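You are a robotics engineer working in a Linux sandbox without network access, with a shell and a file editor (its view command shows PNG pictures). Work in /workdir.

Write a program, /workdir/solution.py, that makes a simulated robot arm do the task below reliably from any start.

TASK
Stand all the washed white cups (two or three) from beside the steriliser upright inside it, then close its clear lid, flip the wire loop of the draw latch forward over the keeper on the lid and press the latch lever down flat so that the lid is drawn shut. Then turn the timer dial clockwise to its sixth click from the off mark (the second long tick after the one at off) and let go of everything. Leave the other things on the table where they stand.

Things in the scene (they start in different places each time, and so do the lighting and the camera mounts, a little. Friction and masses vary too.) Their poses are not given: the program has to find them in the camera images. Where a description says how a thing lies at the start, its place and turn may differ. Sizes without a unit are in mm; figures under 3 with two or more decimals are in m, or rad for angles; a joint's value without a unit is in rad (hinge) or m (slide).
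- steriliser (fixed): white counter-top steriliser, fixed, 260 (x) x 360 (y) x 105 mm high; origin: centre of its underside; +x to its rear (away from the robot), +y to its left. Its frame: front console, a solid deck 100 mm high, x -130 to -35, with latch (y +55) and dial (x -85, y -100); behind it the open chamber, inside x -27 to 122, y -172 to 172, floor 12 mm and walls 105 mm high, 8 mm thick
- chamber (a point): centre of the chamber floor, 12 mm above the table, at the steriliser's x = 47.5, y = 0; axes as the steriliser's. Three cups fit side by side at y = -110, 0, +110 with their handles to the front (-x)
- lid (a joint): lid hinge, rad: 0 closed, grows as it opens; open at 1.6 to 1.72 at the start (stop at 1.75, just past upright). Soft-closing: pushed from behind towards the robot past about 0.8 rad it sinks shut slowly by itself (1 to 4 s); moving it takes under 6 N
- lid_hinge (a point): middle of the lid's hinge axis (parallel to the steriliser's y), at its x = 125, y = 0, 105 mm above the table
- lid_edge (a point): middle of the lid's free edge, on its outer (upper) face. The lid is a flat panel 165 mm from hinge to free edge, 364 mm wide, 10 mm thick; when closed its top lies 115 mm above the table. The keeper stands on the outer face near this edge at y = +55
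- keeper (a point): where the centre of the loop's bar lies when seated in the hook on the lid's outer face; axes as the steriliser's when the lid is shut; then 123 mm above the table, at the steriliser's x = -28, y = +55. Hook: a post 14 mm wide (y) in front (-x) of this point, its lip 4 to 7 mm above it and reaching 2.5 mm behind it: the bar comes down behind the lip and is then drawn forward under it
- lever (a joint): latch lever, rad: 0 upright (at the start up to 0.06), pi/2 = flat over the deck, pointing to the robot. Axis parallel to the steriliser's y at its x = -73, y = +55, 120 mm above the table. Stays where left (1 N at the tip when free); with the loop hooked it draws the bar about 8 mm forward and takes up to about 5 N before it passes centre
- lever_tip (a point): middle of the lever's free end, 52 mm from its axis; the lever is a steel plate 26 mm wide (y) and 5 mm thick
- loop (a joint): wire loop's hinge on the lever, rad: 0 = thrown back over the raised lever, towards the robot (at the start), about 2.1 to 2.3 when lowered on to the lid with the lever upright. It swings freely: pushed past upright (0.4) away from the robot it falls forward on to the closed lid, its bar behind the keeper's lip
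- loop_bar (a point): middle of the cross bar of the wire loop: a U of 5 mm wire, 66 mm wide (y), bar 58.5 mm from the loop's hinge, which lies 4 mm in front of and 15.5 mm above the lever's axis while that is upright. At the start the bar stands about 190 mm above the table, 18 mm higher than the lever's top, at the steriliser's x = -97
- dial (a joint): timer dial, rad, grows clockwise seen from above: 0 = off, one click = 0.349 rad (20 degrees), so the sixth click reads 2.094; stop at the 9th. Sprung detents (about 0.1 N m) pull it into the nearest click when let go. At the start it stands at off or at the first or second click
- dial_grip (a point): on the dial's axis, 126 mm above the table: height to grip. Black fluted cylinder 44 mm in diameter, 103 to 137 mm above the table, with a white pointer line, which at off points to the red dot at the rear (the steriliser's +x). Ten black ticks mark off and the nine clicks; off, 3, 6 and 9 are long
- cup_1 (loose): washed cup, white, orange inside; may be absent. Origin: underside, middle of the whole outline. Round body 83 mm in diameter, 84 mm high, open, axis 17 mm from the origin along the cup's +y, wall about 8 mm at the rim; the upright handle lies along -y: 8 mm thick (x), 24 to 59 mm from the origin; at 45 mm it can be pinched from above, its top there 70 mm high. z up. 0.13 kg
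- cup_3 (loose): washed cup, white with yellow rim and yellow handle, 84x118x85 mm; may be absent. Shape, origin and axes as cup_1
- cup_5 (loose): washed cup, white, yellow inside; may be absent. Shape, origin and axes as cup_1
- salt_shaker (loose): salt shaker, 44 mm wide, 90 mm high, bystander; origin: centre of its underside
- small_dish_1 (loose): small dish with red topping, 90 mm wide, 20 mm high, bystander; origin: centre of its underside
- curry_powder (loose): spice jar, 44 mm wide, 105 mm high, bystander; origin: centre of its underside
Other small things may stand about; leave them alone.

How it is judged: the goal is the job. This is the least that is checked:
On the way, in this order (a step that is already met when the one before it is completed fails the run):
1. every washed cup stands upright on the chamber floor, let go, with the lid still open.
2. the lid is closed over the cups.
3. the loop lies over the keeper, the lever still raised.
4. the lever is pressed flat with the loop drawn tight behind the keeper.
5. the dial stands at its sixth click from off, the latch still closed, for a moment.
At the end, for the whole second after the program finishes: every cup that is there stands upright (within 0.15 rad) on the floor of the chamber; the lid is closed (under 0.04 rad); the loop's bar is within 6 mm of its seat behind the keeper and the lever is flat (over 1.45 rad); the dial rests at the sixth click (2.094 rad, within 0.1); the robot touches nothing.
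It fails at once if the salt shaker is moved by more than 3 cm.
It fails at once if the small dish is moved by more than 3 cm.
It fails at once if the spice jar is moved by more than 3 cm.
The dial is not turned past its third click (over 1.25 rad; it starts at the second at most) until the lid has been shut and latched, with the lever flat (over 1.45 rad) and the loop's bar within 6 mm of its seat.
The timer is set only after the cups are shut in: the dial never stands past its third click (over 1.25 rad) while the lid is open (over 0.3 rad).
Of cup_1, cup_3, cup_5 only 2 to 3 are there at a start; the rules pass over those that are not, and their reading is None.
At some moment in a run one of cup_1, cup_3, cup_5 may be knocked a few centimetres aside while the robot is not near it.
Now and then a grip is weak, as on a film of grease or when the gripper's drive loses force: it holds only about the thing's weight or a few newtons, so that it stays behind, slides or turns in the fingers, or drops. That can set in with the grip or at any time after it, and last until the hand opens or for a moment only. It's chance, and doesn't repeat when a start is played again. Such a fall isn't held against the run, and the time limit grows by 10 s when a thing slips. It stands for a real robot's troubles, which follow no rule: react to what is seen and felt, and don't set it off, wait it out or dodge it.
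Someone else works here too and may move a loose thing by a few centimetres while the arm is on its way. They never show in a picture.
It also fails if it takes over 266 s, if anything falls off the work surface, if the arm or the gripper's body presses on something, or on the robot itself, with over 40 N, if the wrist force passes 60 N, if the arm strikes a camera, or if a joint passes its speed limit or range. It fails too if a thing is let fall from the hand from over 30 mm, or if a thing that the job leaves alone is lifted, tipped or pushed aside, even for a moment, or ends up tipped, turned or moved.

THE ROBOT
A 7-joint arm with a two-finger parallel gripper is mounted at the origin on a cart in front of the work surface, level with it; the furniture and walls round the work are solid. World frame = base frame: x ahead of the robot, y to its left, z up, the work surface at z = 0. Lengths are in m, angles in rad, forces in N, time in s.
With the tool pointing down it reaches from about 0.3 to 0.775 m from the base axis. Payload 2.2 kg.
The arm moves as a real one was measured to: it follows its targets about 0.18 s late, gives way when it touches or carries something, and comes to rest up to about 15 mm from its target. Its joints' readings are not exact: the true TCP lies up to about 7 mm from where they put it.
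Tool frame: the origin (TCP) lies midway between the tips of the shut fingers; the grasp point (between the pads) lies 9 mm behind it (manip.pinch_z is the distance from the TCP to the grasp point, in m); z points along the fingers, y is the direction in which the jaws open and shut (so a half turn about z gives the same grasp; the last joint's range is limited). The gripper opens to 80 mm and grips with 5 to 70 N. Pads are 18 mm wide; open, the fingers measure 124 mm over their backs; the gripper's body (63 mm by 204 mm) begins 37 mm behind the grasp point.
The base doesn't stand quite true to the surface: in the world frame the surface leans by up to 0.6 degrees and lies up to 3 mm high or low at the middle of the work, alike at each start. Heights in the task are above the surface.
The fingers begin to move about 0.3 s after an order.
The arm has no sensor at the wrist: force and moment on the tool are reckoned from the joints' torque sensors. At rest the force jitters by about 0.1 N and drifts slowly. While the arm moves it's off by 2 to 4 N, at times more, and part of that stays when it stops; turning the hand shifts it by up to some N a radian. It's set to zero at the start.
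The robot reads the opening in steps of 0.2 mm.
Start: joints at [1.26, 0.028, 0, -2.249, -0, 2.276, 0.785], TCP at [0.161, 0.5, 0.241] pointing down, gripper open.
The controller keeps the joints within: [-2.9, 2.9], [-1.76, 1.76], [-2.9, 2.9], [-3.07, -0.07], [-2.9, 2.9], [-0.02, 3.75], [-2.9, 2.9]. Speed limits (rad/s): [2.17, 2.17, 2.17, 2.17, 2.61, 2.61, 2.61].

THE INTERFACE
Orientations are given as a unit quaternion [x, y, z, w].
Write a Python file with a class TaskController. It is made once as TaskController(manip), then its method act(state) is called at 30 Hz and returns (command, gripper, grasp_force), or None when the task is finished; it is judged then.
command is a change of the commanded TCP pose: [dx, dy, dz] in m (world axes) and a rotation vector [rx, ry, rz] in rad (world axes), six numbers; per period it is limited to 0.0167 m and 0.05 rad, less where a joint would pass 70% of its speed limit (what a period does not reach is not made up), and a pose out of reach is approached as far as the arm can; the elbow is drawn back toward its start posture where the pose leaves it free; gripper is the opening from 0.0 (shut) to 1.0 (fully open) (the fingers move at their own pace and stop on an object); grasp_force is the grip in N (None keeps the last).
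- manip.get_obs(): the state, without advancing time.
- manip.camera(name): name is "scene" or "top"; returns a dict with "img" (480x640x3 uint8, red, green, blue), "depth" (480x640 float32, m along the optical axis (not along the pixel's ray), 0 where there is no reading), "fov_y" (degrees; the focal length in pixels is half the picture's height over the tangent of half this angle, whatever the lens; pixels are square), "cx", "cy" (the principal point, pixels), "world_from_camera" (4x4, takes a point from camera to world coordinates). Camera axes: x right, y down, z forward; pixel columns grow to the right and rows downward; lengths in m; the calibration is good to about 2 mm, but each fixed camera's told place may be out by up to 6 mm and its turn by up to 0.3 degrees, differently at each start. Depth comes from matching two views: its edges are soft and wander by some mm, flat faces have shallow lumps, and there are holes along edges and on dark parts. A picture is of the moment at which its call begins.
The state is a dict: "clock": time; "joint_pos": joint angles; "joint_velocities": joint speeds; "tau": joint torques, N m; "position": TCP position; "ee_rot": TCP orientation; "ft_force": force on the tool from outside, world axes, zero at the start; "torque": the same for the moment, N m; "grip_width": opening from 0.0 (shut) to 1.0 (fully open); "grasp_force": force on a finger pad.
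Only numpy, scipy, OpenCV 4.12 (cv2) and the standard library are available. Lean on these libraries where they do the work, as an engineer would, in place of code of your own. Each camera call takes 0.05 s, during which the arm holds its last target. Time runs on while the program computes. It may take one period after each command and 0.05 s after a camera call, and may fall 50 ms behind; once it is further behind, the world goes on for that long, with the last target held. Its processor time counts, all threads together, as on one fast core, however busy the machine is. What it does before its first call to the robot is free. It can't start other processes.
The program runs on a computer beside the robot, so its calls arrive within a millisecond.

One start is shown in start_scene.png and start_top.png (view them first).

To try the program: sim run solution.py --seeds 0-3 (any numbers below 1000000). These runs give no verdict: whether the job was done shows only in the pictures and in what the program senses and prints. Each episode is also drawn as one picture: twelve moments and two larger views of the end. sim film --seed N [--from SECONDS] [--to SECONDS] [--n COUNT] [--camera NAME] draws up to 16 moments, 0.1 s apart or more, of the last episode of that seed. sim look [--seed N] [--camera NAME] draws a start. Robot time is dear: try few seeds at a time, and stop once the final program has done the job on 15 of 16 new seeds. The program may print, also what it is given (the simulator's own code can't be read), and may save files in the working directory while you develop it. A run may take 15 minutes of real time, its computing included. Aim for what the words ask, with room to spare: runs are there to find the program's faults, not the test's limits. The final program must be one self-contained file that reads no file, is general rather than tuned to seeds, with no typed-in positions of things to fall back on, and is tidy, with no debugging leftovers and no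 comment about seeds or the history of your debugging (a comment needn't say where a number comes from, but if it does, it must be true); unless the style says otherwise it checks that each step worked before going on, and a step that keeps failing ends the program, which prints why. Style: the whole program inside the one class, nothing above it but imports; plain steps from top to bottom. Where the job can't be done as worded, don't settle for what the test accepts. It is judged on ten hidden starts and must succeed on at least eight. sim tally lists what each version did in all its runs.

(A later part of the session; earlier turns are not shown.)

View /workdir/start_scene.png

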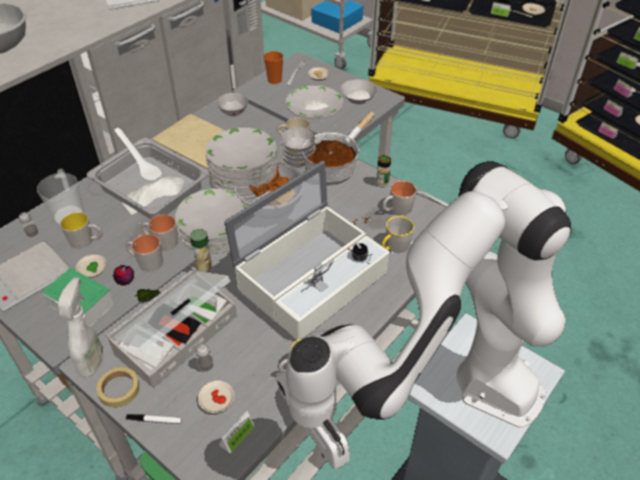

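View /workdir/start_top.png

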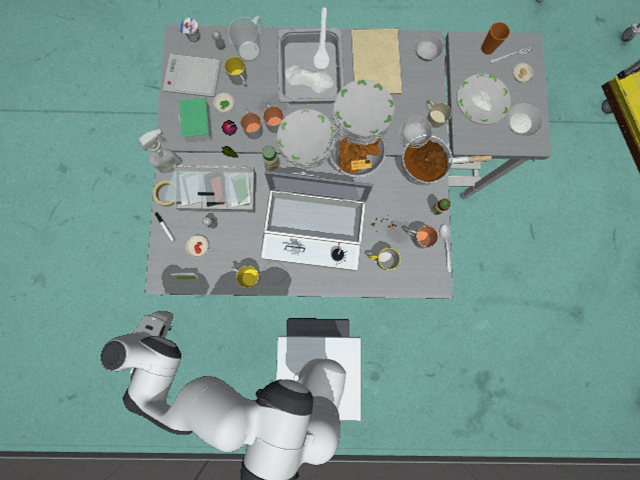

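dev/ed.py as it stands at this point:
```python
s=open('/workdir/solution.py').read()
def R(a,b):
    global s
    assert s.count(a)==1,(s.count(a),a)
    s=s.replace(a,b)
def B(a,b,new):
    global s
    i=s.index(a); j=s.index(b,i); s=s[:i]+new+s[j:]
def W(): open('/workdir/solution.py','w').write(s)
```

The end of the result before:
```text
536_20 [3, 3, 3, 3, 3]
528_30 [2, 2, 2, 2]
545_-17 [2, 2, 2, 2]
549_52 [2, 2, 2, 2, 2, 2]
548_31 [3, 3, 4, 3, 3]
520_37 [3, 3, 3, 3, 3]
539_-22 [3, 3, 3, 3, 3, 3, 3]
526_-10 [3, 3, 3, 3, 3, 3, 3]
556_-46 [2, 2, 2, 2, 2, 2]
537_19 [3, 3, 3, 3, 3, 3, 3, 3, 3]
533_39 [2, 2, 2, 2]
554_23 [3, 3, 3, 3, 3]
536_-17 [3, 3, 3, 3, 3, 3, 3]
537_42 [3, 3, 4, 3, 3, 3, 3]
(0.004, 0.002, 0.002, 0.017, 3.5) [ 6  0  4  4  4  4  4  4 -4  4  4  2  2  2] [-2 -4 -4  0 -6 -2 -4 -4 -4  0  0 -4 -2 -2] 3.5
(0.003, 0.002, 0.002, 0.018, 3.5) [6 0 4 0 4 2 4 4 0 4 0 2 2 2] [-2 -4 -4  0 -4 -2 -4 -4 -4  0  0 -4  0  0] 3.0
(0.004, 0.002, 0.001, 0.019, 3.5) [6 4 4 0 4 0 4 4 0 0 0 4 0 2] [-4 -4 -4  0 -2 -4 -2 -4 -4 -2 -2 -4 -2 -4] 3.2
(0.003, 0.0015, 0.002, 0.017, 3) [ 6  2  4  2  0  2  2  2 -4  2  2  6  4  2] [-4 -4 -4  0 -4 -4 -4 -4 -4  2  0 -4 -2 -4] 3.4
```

```bash
cd /workdir/dev; python3 - <<'E'
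from ed import *
R("self.grid(-0.017, 0.017, -0.017, 0.017, cell)","self.grid(-0.018, 0.018, -0.018, 0.018, cell)")
R("axis=2) < 0.017)","axis=2) < 0.018)")
W()
E
cat ../solution.py; awk 'length>120' ../solution.py
```

```text
import collections
import itertools

import cv2
import numpy as np
from scipy import ndimage, optimize, spatial
from scipy.spatial.transform import Rotation


class TaskController:
    """Loads the steriliser, shuts and latches its lid and sets its timer.

    The job is a generator that yields one command per period. Once the steriliser
    is found, all poses are (x, y, height above the table, yaw, lean) in its frame.
    At yaw 0 the jaws open along its y; lean tips the hand about the jaws' direction.
    """

    RATE = 30

    # Steriliser.
    DECK, FLOOR = 0.100, 0.012
    CHAMBER_FRONT, CHAMBER_REAR, CHAMBER_SIDE = -0.027, 0.122, 0.172
    LID_HINGE = np.array([0.125, 0.105])
    LEVER_AXIS = np.array([-0.073, 0.120])
    LATCH_Y = 0.055
    DIAL = np.array([-0.085, -0.100])
    CLICK, WANTED_CLICK = 0.349, 6

    # Cups, measured from the axis of the body.
    CUP_RADIUS, WALL_RADIUS, HANDLE_REACH = 0.0415, 0.038, 0.076
    PINCH_HEIGHT = 0.063

    # Hand.
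    FULL_OPENING = 0.080
    FINGER_HALF_WIDTH, FINGER_THICKNESS = 0.010, 0.014
    PINCH_OPENING = 0.036
    REACH = 0.775
    TRAVEL_HEIGHT, CARRY_HEIGHT = 0.245, 0.195

    def __init__(self, manip):
        self.manip = manip
        self.state = None
        self.opening, self.grip_force = self.FULL_OPENING, 40.0
        self.origin, self.heading = np.zeros(2), 0.0
        self.table = np.zeros(3)
        self.arm_offset = np.zeros(3)
        self.depth = None
        self.steps = self.job()

    def act(self, state):
        self.state = state
        try:
            command = next(self.steps)
        except StopIteration:
            return None
        except RuntimeError as reason:
            print(f"Stopped at {state['clock']:.0f} s: {reason}")
            return None
        return command, self.opening / self.FULL_OPENING, self.grip_force

    def say(self, text):
        print(f"{self.state['clock']:5.1f} s  {text}")

    # ------------------------------------------------------------------ the job

    def job(self):
        self.find_table_and_steriliser()
        self.start_servo()
        count = len(self.find_cups())
        self.say(f"{count} cups found")
        yield from self.touch_steriliser()
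        yield from self.load_cups(count)
        yield from self.until_done("lid closed", self.close_lid, self.lid_is_closed)
        yield from self.until_done("loop over the keeper", self.flip_loop, self.loop_is_over)
        yield from self.until_done("lever flat", self.press_lever, self.lever_is_flat)
        yield from self.until_done("dial set", self.turn_dial, self.dial_is_set)

    def until_done(self, name, step, check, tries=3):
        for _ in range(tries):
            yield from step()
            yield from self.look_from(self.aside_pose)
            if check():
                self.say(name)
                return
            self.say(f"not yet: {name}")
        raise RuntimeError(f"'{name}' was not reached in {tries} tries")

    def look_from(self, pose):
        yield from self.travel(pose)
        yield from self.wait(0.3)
        self.look()

    def touch_steriliser(self):
        """Feel two walls and the deck to learn how the arm's readings differ from the camera's."""
        inside = self.pose(0.015, -0.13, 0.088)
        self.opening = 0.0
        yield from self.travel(self.above(inside))
        yield from self.move(inside, settle=0.004)
        front = yield from self.touch([-1, 0, 0], 0.06)
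        yield from self.move(inside, settle=0.004)
        side = yield from self.touch([0, -1, 0], 0.06)
        yield from self.move(inside)
        yield from self.move_to_height(0.14)
        dx = front[0] - (self.CHAMBER_FRONT + self.FINGER_HALF_WIDTH)
        dy = side[1] + (self.CHAMBER_SIDE - self.FINGER_THICKNESS)
        yield from self.move(self.pose(dx - 0.06, dy - 0.155, 0.135))
        yield from self.move(self.raised(self.target, -0.012), settle=0.004)
        top = yield from self.touch([0, 0, -1], 0.05)
        yield from self.move_to_height(self.TRAVEL_HEIGHT)
        self.arm_offset = np.array([dx, dy, top[2] - self.DECK])
        self.target[:3] -= self.arm_offset
        self.say(f"arm offset {np.round(self.arm_offset * 1000, 1)} mm")
        if np.abs(self.arm_offset).max() > 0.025:
            raise RuntimeError("the steriliser is not felt where it is seen")

    # --------------------------------------------------------------------- cups

    def load_cups(self, count):
        cups = self.find_cups()
        for _ in range(8):
            for cup in self.cups_to_move(cups):
                if not (yield from self.load_cup(cup)):
                    break
            yield from self.look_from(self.home_pose)
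            cups = self.find_cups()
            count = max(count, len(cups))
            if len(cups) < count:
                raise RuntimeError("a cup is no longer seen upright")
            if not self.cups_to_move(cups):
                self.say(f"{count} cups stand in the chamber")
                return
        raise RuntimeError("the cups could not all be put into the chamber")

    def in_chamber(self, xy):
        return self.CHAMBER_FRONT < xy[0] < self.CHAMBER_REAR and abs(xy[1]) < self.CHAMBER_SIDE

    def cups_to_move(self, cups):
        """Cups outside the chamber, right side first, after any that take up their room."""
        outside = [c for c in cups if not self.in_chamber(c)]
        outside.sort(key=lambda c: (c[1] > 0, c[0]))
        in_the_way = [c for c in cups if self.in_chamber(c) and abs(c[1]) < 0.09]
        return in_the_way + outside if outside and len(cups) > 2 else outside

    def load_cup(self, cup):
        """Pinch a cup by its rim and stand it in the chamber. False calls for a new look at everything."""
        cups = self.find_cups()
        if not self.in_chamber(cup):
            cup, cups = yield from self.look_again_at(cup)
            if cup is None:
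                self.say("the cup is not where it was")
                return False
            if any(map(self.in_chamber, self.cups_to_move(cups))):
                self.say("a cup in the chamber has shifted and takes up the room")
                return False
        placed = [c for c in cups if self.in_chamber(c) and np.hypot(*(c - cup)[:2]) > 0.03]
        obstacles = self.obstacles_round(cup)
        plan = self.plan_into_chamber(cup, placed, obstacles)
        if plan[0] < 0.008 and not self.in_chamber(cup):
            plan = max(plan, self.plan_into_the_open(cup, obstacles), key=lambda p: p[0])
        room, pick, route, place = plan
        if room < 0.003:
            raise RuntimeError("there is no room to move the cup")

        if not (yield from self.pick_up(pick, route[0])):
            return False
        for pose in route[1:]:
            if (yield from self.move(pose, speed=0.3, stop=lambda: not self.holds_cup())):
                self.say("the cup slipped out of the fingers")
                yield from self.move_to_height(self.TRAVEL_HEIGHT)
                return False
        if not (yield from self.set_down(place)):
            self.say("the cup does not go down there: taking it back")
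            for pose in route[::-1]:
                yield from self.move(pose)
            yield from self.set_down(pick)
            yield from self.let_go()
            return False
        held = self.holds_cup()
        yield from self.let_go()
        self.say("cup set down" if held else "the cup slipped out while it was lowered")
        return held and self.in_chamber(place)

    def look_again_at(self, cup):
        """Look from close by, in case the cup was moved. Returns it (None if it is gone) and all cups."""
        x, y, _ = self.to_world(np.r_[cup[:2], 0])
        reach = np.clip(np.hypot(x, y) - 0.03, 0.4, 0.68)
        for further in (0, 0.12):
            # The wrist bulges to the arm's left, so on the right it has to stand further off.
            bearing = np.arctan2(y, x) + (0.15 + further if y > 0 else -0.2 - further) / reach
            spot = self.from_world(np.r_[reach * self.unit(bearing), 0])
            yield from self.look_from(self.pose(*spot[:2], self.TRAVEL_HEIGHT, np.pi / 2))
            cups = self.find_cups()
            near = [c for c in cups if np.hypot(*(c - cup)[:2]) < 0.1 and self.in_plain_view(c)]
            if near:
                return min(near, key=lambda c: np.hypot(*(c - cup)[:2])), cups
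        return None, cups

    def pick_up(self, pick, lifted):
        self.opening = self.PINCH_OPENING
        yield from self.travel(self.above(pick))
        yield from self.move(self.raised(pick, 0.045), settle=0.003)
        blocked = yield from self.move(pick, speed=0.07, settle=0.003, stop=self.force_guard([0, 0, -1]))
        if blocked or not (yield from self.pinch_rim()):
            self.say("no hold on the rim")
            yield from self.let_go()
            return False
        if (yield from self.move(lifted, speed=0.2, stop=lambda: not self.grips_firmly())):
            self.say("the grip gave way during the lift")
            if self.holds_cup():
                yield from self.set_down(pick)
                yield from self.let_go()
            yield from self.move_to_height(self.TRAVEL_HEIGHT)
            return False
        return True

    def pinch_rim(self):
        """Shut the fingers; if they are on the wall but the grip feels weak, take hold afresh."""
        for _ in range(3):
            yield from self.set_fingers(0.0)
            if self.grips_firmly() or not self.holds_cup():
                break
            self.say(f"the grip is only {self.state['grasp_force']:.0f} N")
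            yield from self.set_fingers(0.022)
        return self.grips_firmly()

    def holds_cup(self):
        return 0.002 < self.finger_gap() < 0.016

    def grips_firmly(self):
        return self.holds_cup() and max(self.pad_forces) > 0.3 * self.grip_force

    def set_down(self, pose):
        """Lower the cup until it bears on something; say whether that is at the given pose."""
        yield from self.move(self.target, settle=0.004)
        blocked = yield from self.move(self.raised(pose, 0.022), speed=0.13, settle=0.004,
                                       stop=self.force_guard([0, 0, -1], 7.0))
        if not blocked:
            trim, light, firm = self.trim.copy(), self.force_guard([0, 0, -1], 4.0), self.force_guard([0, 0, -1], 7.0)
            yield from self.move(self.raised(pose, -0.015), speed=0.04,
                                 stop=lambda: firm() or (light() and self.tcp()[2] < pose[2] + 0.006))
            self.stay_here(trim)
        return self.tcp()[2] < pose[2] + 0.03

    def let_go(self):
        yield from self.set_fingers(max(0.022, self.opening, self.finger_gap() + 0.012))
        yield from self.move_to_height(self.target[2] + 0.035, speed=0.1)
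        yield from self.move_to_height(self.TRAVEL_HEIGHT)

    # ----------------------------------------------------------------- planning
    # A plan is (least clearance, pinch pose, poses on the way, set-down pose).

    def plan_into_chamber(self, cup, placed, obstacles):
        """Choose the spot on the rim and the place in the chamber that leave the most room."""
        centre, handle, base = cup[:2], cup[2], cup[3]
        gate = centre if self.in_chamber(cup) else np.array([-0.02, np.copysign(0.26, centre[1])])
        tall = obstacles[obstacles[:, 2] > 0.14]
        plans = []
        for flank, skew, side in itertools.product((1, -1), np.radians([0, 12, -12, 24, -24, 36, -36]), (1, -1)):
            rim = handle + flank * np.pi / 2 + skew
            turn = self.wrap(side * np.pi / 2 - rim)
            goal, goal_room = self.free_place(handle + turn, side, placed, np.sign(centre[1]))
            handle_tips = np.linspace(centre, gate, 7) + self.HANDLE_REACH * self.unit(handle + np.linspace(0, turn, 7))
            handle_room = spatial.distance.cdist(handle_tips, tall[:, :2]).min(initial=1.0)
            for yaw in self.wrap(rim - np.pi / 2) + np.pi * np.array([-1, 0, 1]):
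                pick = self.pinch(centre, base, rim, yaw)
                place = self.pinch(goal, self.FLOOR, rim + turn, yaw + turn)
                route = [self.above(pose, self.CARRY_HEIGHT)
                         for pose in (pick, self.pinch(gate, 0, rim + turn, yaw + turn), place)]
                if not all(map(self.can_reach, route)):
                    continue
                room = min(self.clearance(pick, obstacles), handle_room,
                           *(self.clearance(pose, tall) for pose in np.linspace(*route[:2], 7)))
                score = (min(room, 0.025) - 5 * max(0, 0.01 - room)
                         + 2 * goal_room + 0.4 * abs(goal[1]) * (len(placed) < 2)
                         - 0.008 * abs(skew) - 0.002 * abs(turn) - 0.002 * abs(yaw - self.target[3]))
                plans.append((score, (min(room, goal_room), pick, route, place)))
        return max(plans, key=lambda plan: plan[0], default=(0, (0, None, None, None)))[1]

    def plan_into_the_open(self, cup, obstacles):
        """For a hemmed-in cup: any pinch, the hand leaning if need be, to stand it on a clear part of the table."""
        cell, centre = 0.004, cup[:2]
        places = centre + self.grid(-0.3, 0.3, -0.3, 0.3, cell)
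        distance = np.linalg.norm(places - centre, axis=2)
        clear = (np.abs(self.sample(self.points[..., 2], places, 0)) < 0.012) | (distance < 0.085)
        space = np.minimum(ndimage.distance_transform_edt(clear) * cell, 0.11)
        allowed = (places[..., 0] < 0.05) & (distance > 0.06) & (distance < 0.2)
        goal = places.reshape(-1, 2)[np.argmax(np.where(allowed, space - 0.05 * distance, -1))]
        goal_room = np.linalg.norm(obstacles[:, :2] - goal, axis=1).min(initial=1.0) - self.HANDLE_REACH
        sidestep = self.pose(0, np.copysign(0.04, centre[1]), 0)
        plans = []
        for turn, lean, half_turns in itertools.product(np.radians(np.arange(60, 301, 20)), (0, 0.35, -0.35), (-1, 0, 1)):
            rim = cup[2] + turn
            yaw = self.wrap(rim - np.pi / 2) + np.pi * half_turns
            pick, place = self.pinch(centre, 0, rim, yaw, lean), self.pinch(goal, 0, rim, yaw, lean)
            if self.can_reach(pick) and self.can_reach(place):
                route = [self.above(pose, self.CARRY_HEIGHT) for pose in (pick, pick + sidestep, place)]
                room = min(goal_room, *(self.clearance(pose, obstacles) for pose in (pick, place, *route)))
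                score = min(room, 0.02) - 0.01 * abs(lean) - 0.001 * abs(yaw - self.target[3])
                plans.append((score, (room, pick, route, place)))
        return max(plans, key=lambda plan: plan[0], default=(0, (0, None, None, None)))[1]

    def pinch(self, centre, base, rim, yaw, lean=0.0):
        """The pose that pinches a cup's wall at the bearing `rim` from its axis."""
        pose = self.pose(*(centre + self.WALL_RADIUS * self.unit(rim)), base + self.PINCH_HEIGHT, yaw, lean)
        pose[:2] += self.manip.pinch_z * self.attitude(pose).apply([0, 0, 1])[:2]
< truncated lines 306-489 >
...xis=2), (cell < [0.075, 0.2]).all(axis=2)
            match = cv2.filter2D(level, -1, (1.7 * deck - 0.7 * border) / deck.sum(), borderType=cv2.BORDER_CONSTANT)
            middle = places.reshape(-1, 2)[match.argmax()]
            matches.append((match.max(), *(middle + 0.0785 * self.unit(heading)), heading))
        quality, *pose = max(matches)
        if quality < 0.5:
            raise RuntimeError("the steriliser is not seen")

        # Fine: fit the outline of the deck and the chamber's front wall.
        local = self.grid(-0.15, 0.02, -0.2, 0.2, 0.002)
        x, y = local[..., 0], np.abs(local[..., 1])
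        solid = (x > -0.13) & (y < 0.18) & ~((x > self.CHAMBER_FRONT) & (y < self.CHAMBER_SIDE))
        model = ndimage.gaussian_filter(solid.astype(float), 2)
        edges = (x < 0) & np.where(x < -0.04, (x < -0.115) | (y > 0.16), y < 0.15)

        def misfit(p):
            seen = self.sample(heights, local @ self.turn_matrix(p[2]).T + p[:2], self.DECK)
            return (np.clip(seen / self.DECK, 0, 1) - model)[edges]

        def slopes(p):
            return np.transpose([(misfit(p + d) - misfit(p - d)) / (2 * d.sum()) for d in np.diag([1e-3, 1e-3, 5e-3])])

        pose = optimize.least_squares(misfit, pose, slopes, loss="soft_l1", f_scale=0.2, max_nfev=12).x
        self.origin, self.heading = pose[:2], pose[2]
        self.points = self.unproject(self.depth)

    def on_steriliser(self, xy, margin):
        """Whether places lie within the margin of the steriliser's deck or walls."""
        x, y = xy[..., 0], np.abs(xy[..., 1])
        inside = (x > self.CHAMBER_FRONT + margin) & (x < self.CHAMBER_REAR - margin) & (y < self.CHAMBER_SIDE - margin)
        return (np.abs(x) < 0.13 + margin) & (y < 0.18 + margin) & ~inside

    def find_cups(self):
        """Upright cups within reach, each as (x, y, handle direction, base height)."""
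        cell = 0.003
        places = self.grid(-0.33, 0.3, -0.69, 0.69, cell)
        heights = np.clip(self.points[..., 2], 0, 0.09)
        seen = self.sample(heights, places, 0.08)
        loose = self.sample(heights * ~self.on_steriliser(self.points, 0.006), places, 0.08)
        kernel = self.grid(-0.06, 0.06, -0.06, 0.06, cell)
        radius, bearing = np.linalg.norm(kernel, axis=2), np.arctan2(kernel[..., 1], kernel[..., 0])
        sectors = [np.cos(bearing - k * np.pi / 4) > np.cos(np.pi / 8) for k in range(8)]

        def mean_over(heights, mask):
            return cv2.filter2D(heights, -1, (mask / mask.sum()).astype(np.float32))

        # A rim is a ring that stands above its middle all round and above most of its surroundings.
        ring, loose_ring, around = (np.array([mean_over(picture, s & (np.abs(radius - r) < 0.004)) for s in sectors])
                                    for picture, r in ((seen, 0.038), (loose, 0.038), (loose, 0.053)))
        score = np.minimum(np.sort(ring, axis=0)[:2].mean(axis=0) - mean_over(seen, radius < 0.012),
                           np.sort(loose_ring - around, axis=0)[3:7].mean(axis=0))
        score[np.linalg.norm(self.to_world(np.dstack([places, 0 * score]))[..., :2], axis=2) > self.REACH + 0.05] = 0
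        behind_lid = (places[..., 0] > self.CHAMBER_REAR) & (np.abs(places[..., 1]) < 0.215)
        score[self.on_steriliser(places, 0.034) | behind_lid] = 0
        peaks = (score == ndimage.maximum_filter(score, 35)) & (score > 0.012)
        return [cup for cup in map(self.measure_cup, places[peaks]) if cup is not None]

    def measure_cup(self, guess):
        """Fit a circle to the wall and find the handle; None if this is no upright cup."""
        base = self.FLOOR if self.in_chamber(guess) else 0.0
        points = self.points[self.valid & ~self.on_steriliser(self.points, 0.004)]
        wall, centre = points[np.abs(points[:, 2] - base - 0.067) < 0.027, :2], guess
        for _ in range(2):
            near = wall[np.linalg.norm(wall - centre, axis=1) < 0.05]
            if len(near) < 25:
                return None
            fit = optimize.least_squares(lambda c: np.linalg.norm(near - c, axis=1) - 0.039, centre,
                                         loss="soft_l1", f_scale=0.003)
            centre = fit.x
        sectors = np.unique(np.arctan2(*(near - centre).T) // (np.pi / 8))
        if np.sqrt(np.mean(fit.fun ** 2)) > 0.0044 or len(sectors) < 10:
            return None

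        bearings = np.radians(np.arange(0, 360, 2))
        along, across = self.unit(bearings)[:, None], self.unit(bearings + np.pi / 2)[:, None]
        spokes = centre + along * np.arange(0.05, 0.071, 0.002)[:, None]
        heights = self.points[..., 2]
        loose = heights * ~(self.on_steriliser(self.points, 0.006) | (heights > 0.11))
        ridge, left, right = (self.sample(loose, spokes + shift * across, base + 0.065).mean(axis=1)
                              for shift in (0, 0.013, -0.013))
        # The handle is a narrow ridge; if none shows, it is where the lid covers it.
        covered = (self.sample(heights, spokes, base + 0.065) > 0.12).mean(axis=1)
        handle = np.minimum(ridge, base + 0.07) - np.maximum(left, right) + 0.012 * covered
        handle = ndimage.gaussian_filter1d(handle, 2, mode="wrap")
        return np.array([*centre, bearings[handle.argmax()], base])

    def latch_heights(self, x_range, y_range):
        heights = self.heights_in(x_range, np.add(y_range, self.LATCH_Y))
        return heights - np.median(self.heights_in((-0.12, -0.045), (-0.05, 0.0))) + self.DECK

    def lid_is_closed(self):
        """The lid's free edge and its middle lie level, a step above the deck."""
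        edge, middle = (np.median(self.latch_heights(x, (-0.2, -0.05))) for x in ((-0.03, -0.01), (0.02, 0.08)))
        return abs(edge - 0.115) < 0.0045 and abs(middle - 0.113) < 0.01

    def loop_is_over(self):
        """Nothing stands where the raised loop stood, and its two arms run from the lever to the lid."""
        raised = self.latch_heights((-0.115, -0.088), (-0.04, 0.04))
        arms = [np.percentile(self.latch_heights((-0.068, -0.044), y), 90) for y in ((-0.038, -0.024), (0.024, 0.038))]
        return np.percentile(raised, 95) < 0.135 and self.DECK + 0.005 < np.mean(arms) < 0.14

    def lever_is_flat(self):
        """The lever was felt on its stop, is seen lying level, and the loop is still over the keeper."""
        plate = np.median(self.latch_heights((-0.12, -0.095), (-0.008, 0.008)))
        return self.lever_on_stop and abs(plate - 0.1225) < 0.005 and self.loop_is_over() and self.lid_is_closed()

    def read_dial(self):
        """The click at which the dial stands, from the white line on its top."""
        cell = 0.0005
        face = self.sample(self.grey, self.DIAL + self.grid(-0.021, 0.021, -0.021, 0.021, cell), 0.137)
        patch = self.grid(-0.018, 0.018, -0.018, 0.018, cell)
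        disc = (np.linalg.norm(patch, axis=2) < 0.018).astype(np.float32)
        matches = []
        for angle in np.radians(np.arange(-10, 191, 2)):
            along, across = np.moveaxis(patch @ self.turn_matrix(-angle), 2, 0)
            line = ndimage.gaussian_filter(((along > 0.002) & (np.abs(across) < 0.002)).astype(np.float32), 3.5)
            matches.append((cv2.matchTemplate(face, line, cv2.TM_CCOEFF_NORMED, mask=disc).max(), angle))
        quality, angle = max(matches)
        self.say(f"dial reads {angle / self.CLICK:.1f} clicks")
        if quality < 0.6:
            raise RuntimeError("the dial's pointer is not seen")
        return round(angle / self.CLICK)

    def dial_is_set(self):
        return self.read_dial() == self.WANTED_CLICK

    # ------------------------------------------------------------------- motion

    def start_servo(self):
        self.sent_position = self.state["position"].copy()
        self.sent_rotation = Rotation.from_quat(self.state["ee_rot"])
        self.target = self.pose(0, 0, 0, np.pi / 2)
        self.target = self.home_pose = self.tcp()
        self.aside_pose = self.pose(*self.from_world(np.array([0.33, 0.33, 0]))[:2], self.TRAVEL_HEIGHT, 0.3)
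        self.trail = collections.deque(maxlen=8)
        self.forces = collections.deque([self.state["ft_force"]], maxlen=4)
        self.pad_forces = collections.deque(maxlen=4)
        self.trim, self.trimming = np.zeros(6), True

    def tcp(self):
        """The position and yaw that the joints read, with the lean that is asked for."""
        x_axis = Rotation.from_quat(self.state["ee_rot"]).apply([1, 0, 0])
        yaw = self.target[3] + self.wrap(np.arctan2(x_axis[1], x_axis[0]) - self.heading - self.target[3])
        return np.r_[self.from_world(self.state["position"]) - self.arm_offset, yaw, self.target[4]]

    def finger_gap(self):
        return self.state["grip_width"] * self.FULL_OPENING

    def command(self):
        """One period's step to the target, trimmed by the summed-up error that friction and load leave."""
        position = self.to_world(self.target[:3] + self.arm_offset)
        rotation = Rotation.from_euler("z", self.heading) * self.attitude(self.target)
        self.trail.append((position, rotation))
        self.forces.append(self.state["ft_force"])
        self.pad_forces.append(self.state["grasp_force"])
        if self.trimming and len(self.trail) == self.trail.maxlen:
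            due_position, due_rotation = self.trail[0]
            shift = due_position - self.state["position"]
            turn = (due_rotation * Rotation.from_quat(self.state["ee_rot"]).inv()).as_rotvec()
            calm = 1 / (1 + (np.linalg.norm(position - due_position) / 0.02) ** 2)
            self.trim += calm / self.RATE * np.r_[3 * np.clip(shift, -0.006, 0.006), 1.5 * np.clip(turn, -0.02, 0.02)]
        rotation = Rotation.from_rotvec(self.trim[3:]) * rotation
        step = np.r_[position + self.trim[:3] - self.sent_position, (rotation * self.sent_rotation.inv()).as_rotvec()]
        step /= max(1, np.linalg.norm(step[:3]) / 0.0165, np.linalg.norm(step[3:]) / 0.049)
        self.sent_position = self.sent_position + step[:3]
        self.sent_rotation = Rotation.from_rotvec(step[3:]) * self.sent_rotation
        return step

    def wait(self, seconds):
        for _ in range(round(seconds * self.RATE)):
            yield self.command()

    def move(self, *poses, speed=0.25, turn_speed=1.2, settle=None, stop=None):
        """Go smoothly through the poses and, if asked, settle at the last. True if stop() broke it off."""
        path = np.array([self.target, *poses], float)
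        legs = np.diff(path, axis=0)
        wrist_turns = np.abs(legs[:, 3] - np.diff([self.bearing(pose) for pose in path]))
        times = np.max([np.linalg.norm(legs[:, :3], axis=1) / speed, np.linalg.norm(legs[:, 3:], axis=1) / turn_speed,
                        wrist_turns / 1.4], axis=0)
        times = np.r_[0, np.cumsum(times + 1e-6)]
        periods = int(self.RATE * max(1.5 * times[-1], 0.4))
        trim = self.trim.copy()
        for period in range(1, periods + (2 * self.RATE if settle else 1)):
            share = min(period / periods, 1)
            self.target = np.array([np.interp(times[-1] * share ** 2 * (3 - 2 * share), times, c) for c in path.T])
            yield self.command()
            if stop and stop():
                self.stay_here(trim)
                return True
            if period > periods + 4 and np.linalg.norm((self.tcp() - self.target)[:3]) < settle:
                break
        return False

    def stay_here(self, trim):
        """Stop pushing: aim at where the hand is, with the trim it had before the contact."""
        self.target, self.trim = np.r_[self.tcp()[:3], self.target[3:]], trim
        self.trail.clear()

    def travel(self, pose):
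        """A quick move with the empty hand; from side to side it goes over the deck, clear of the robot's base."""
        via = [self.pose(-0.11, 0, *(self.target + pose)[2:] / 2)] if self.target[1] * pose[1] < -0.06 else []
        yield from self.move(*via, pose, speed=0.42)

    def move_to_height(self, height, speed=0.25):
        yield from self.move(self.above(self.target, height), speed=speed)

    def force_guard(self, direction, limit=6.0):
        """A test for the force against the given direction having grown by more than the limit."""
        against = -np.r_[self.turn_matrix(self.heading) @ direction[:2], direction[2]]
        start = np.mean(self.forces, axis=0)
        return lambda: (np.mean(self.forces, axis=0) - start) @ against > limit

    def touch(self, direction, distance):
        """Creep in a direction until something is felt; the position there."""
        end = self.target + self.pose(*direction) * distance
        if not (yield from self.move(end, speed=0.035, stop=self.force_guard(direction, 7.0))):
            raise RuntimeError("the steriliser is not felt where it is seen")
        return self.target[:3].copy()

    def set_fingers(self, opening):
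        self.opening = opening
        yield from self.wait(0.45)
        for _ in range(15):
            before = self.finger_gap()
            yield from self.wait(0.13)
            if abs(self.finger_gap() - before) < 0.0003:
                break

    # ----------------------------------------------------------------- geometry

    @staticmethod
    def pose(x, y, height, yaw=0.0, lean=0.0):
        return np.array([x, y, height, yaw, lean], float)

    def above(self, pose, height=TRAVEL_HEIGHT):
        return self.pose(*pose[:2], height, *pose[3:])

    def raised(self, pose, rise):
        return self.above(pose, pose[2] + rise)

    @staticmethod
    def attitude(pose):
        return Rotation.from_euler("xyz", [np.pi, pose[4], pose[3]])

    def to_world(self, points):
        xy = points[..., :2] @ self.turn_matrix(self.heading).T + self.origin
        return np.concatenate([xy, points[..., 2:] + xy @ self.table[:2, None] + self.table[2]], axis=-1)

    def from_world(self, points):
        height = points[..., 2:] - points[..., :2] @ self.table[:2, None] - self.table[2]
        return np.concatenate([(points[..., :2] - self.origin) @ self.turn_matrix(self.heading), height], axis=-1)

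    @staticmethod
    def grid(x_low, x_high, y_low, y_high, cell):
        xs, ys = np.arange(x_low, x_high + cell / 2, cell), np.arange(y_low, y_high + cell / 2, cell)
        return np.dstack(np.meshgrid(xs, ys, indexing="ij"))

    @staticmethod
    def turn_matrix(angle):
        return np.array([[np.cos(angle), -np.sin(angle)], [np.sin(angle), np.cos(angle)]])

    @staticmethod
    def unit(angle):
        return np.stack([np.cos(angle), np.sin(angle)], axis=-1)

    @staticmethod
    def wrap(angle):
        return (angle + np.pi) % (2 * np.pi) - np.pi
        for turn, lean, half_turns in itertools.product(np.radians(np.arange(60, 301, 20)), (0, 0.35, -0.35), (-1, 0, 1)):
            arm = (heights > 0.29) | ((heights > 0.22) & ~ndimage.binary_dilation(self.points[..., 2] > 0.15, iterations=2))
```

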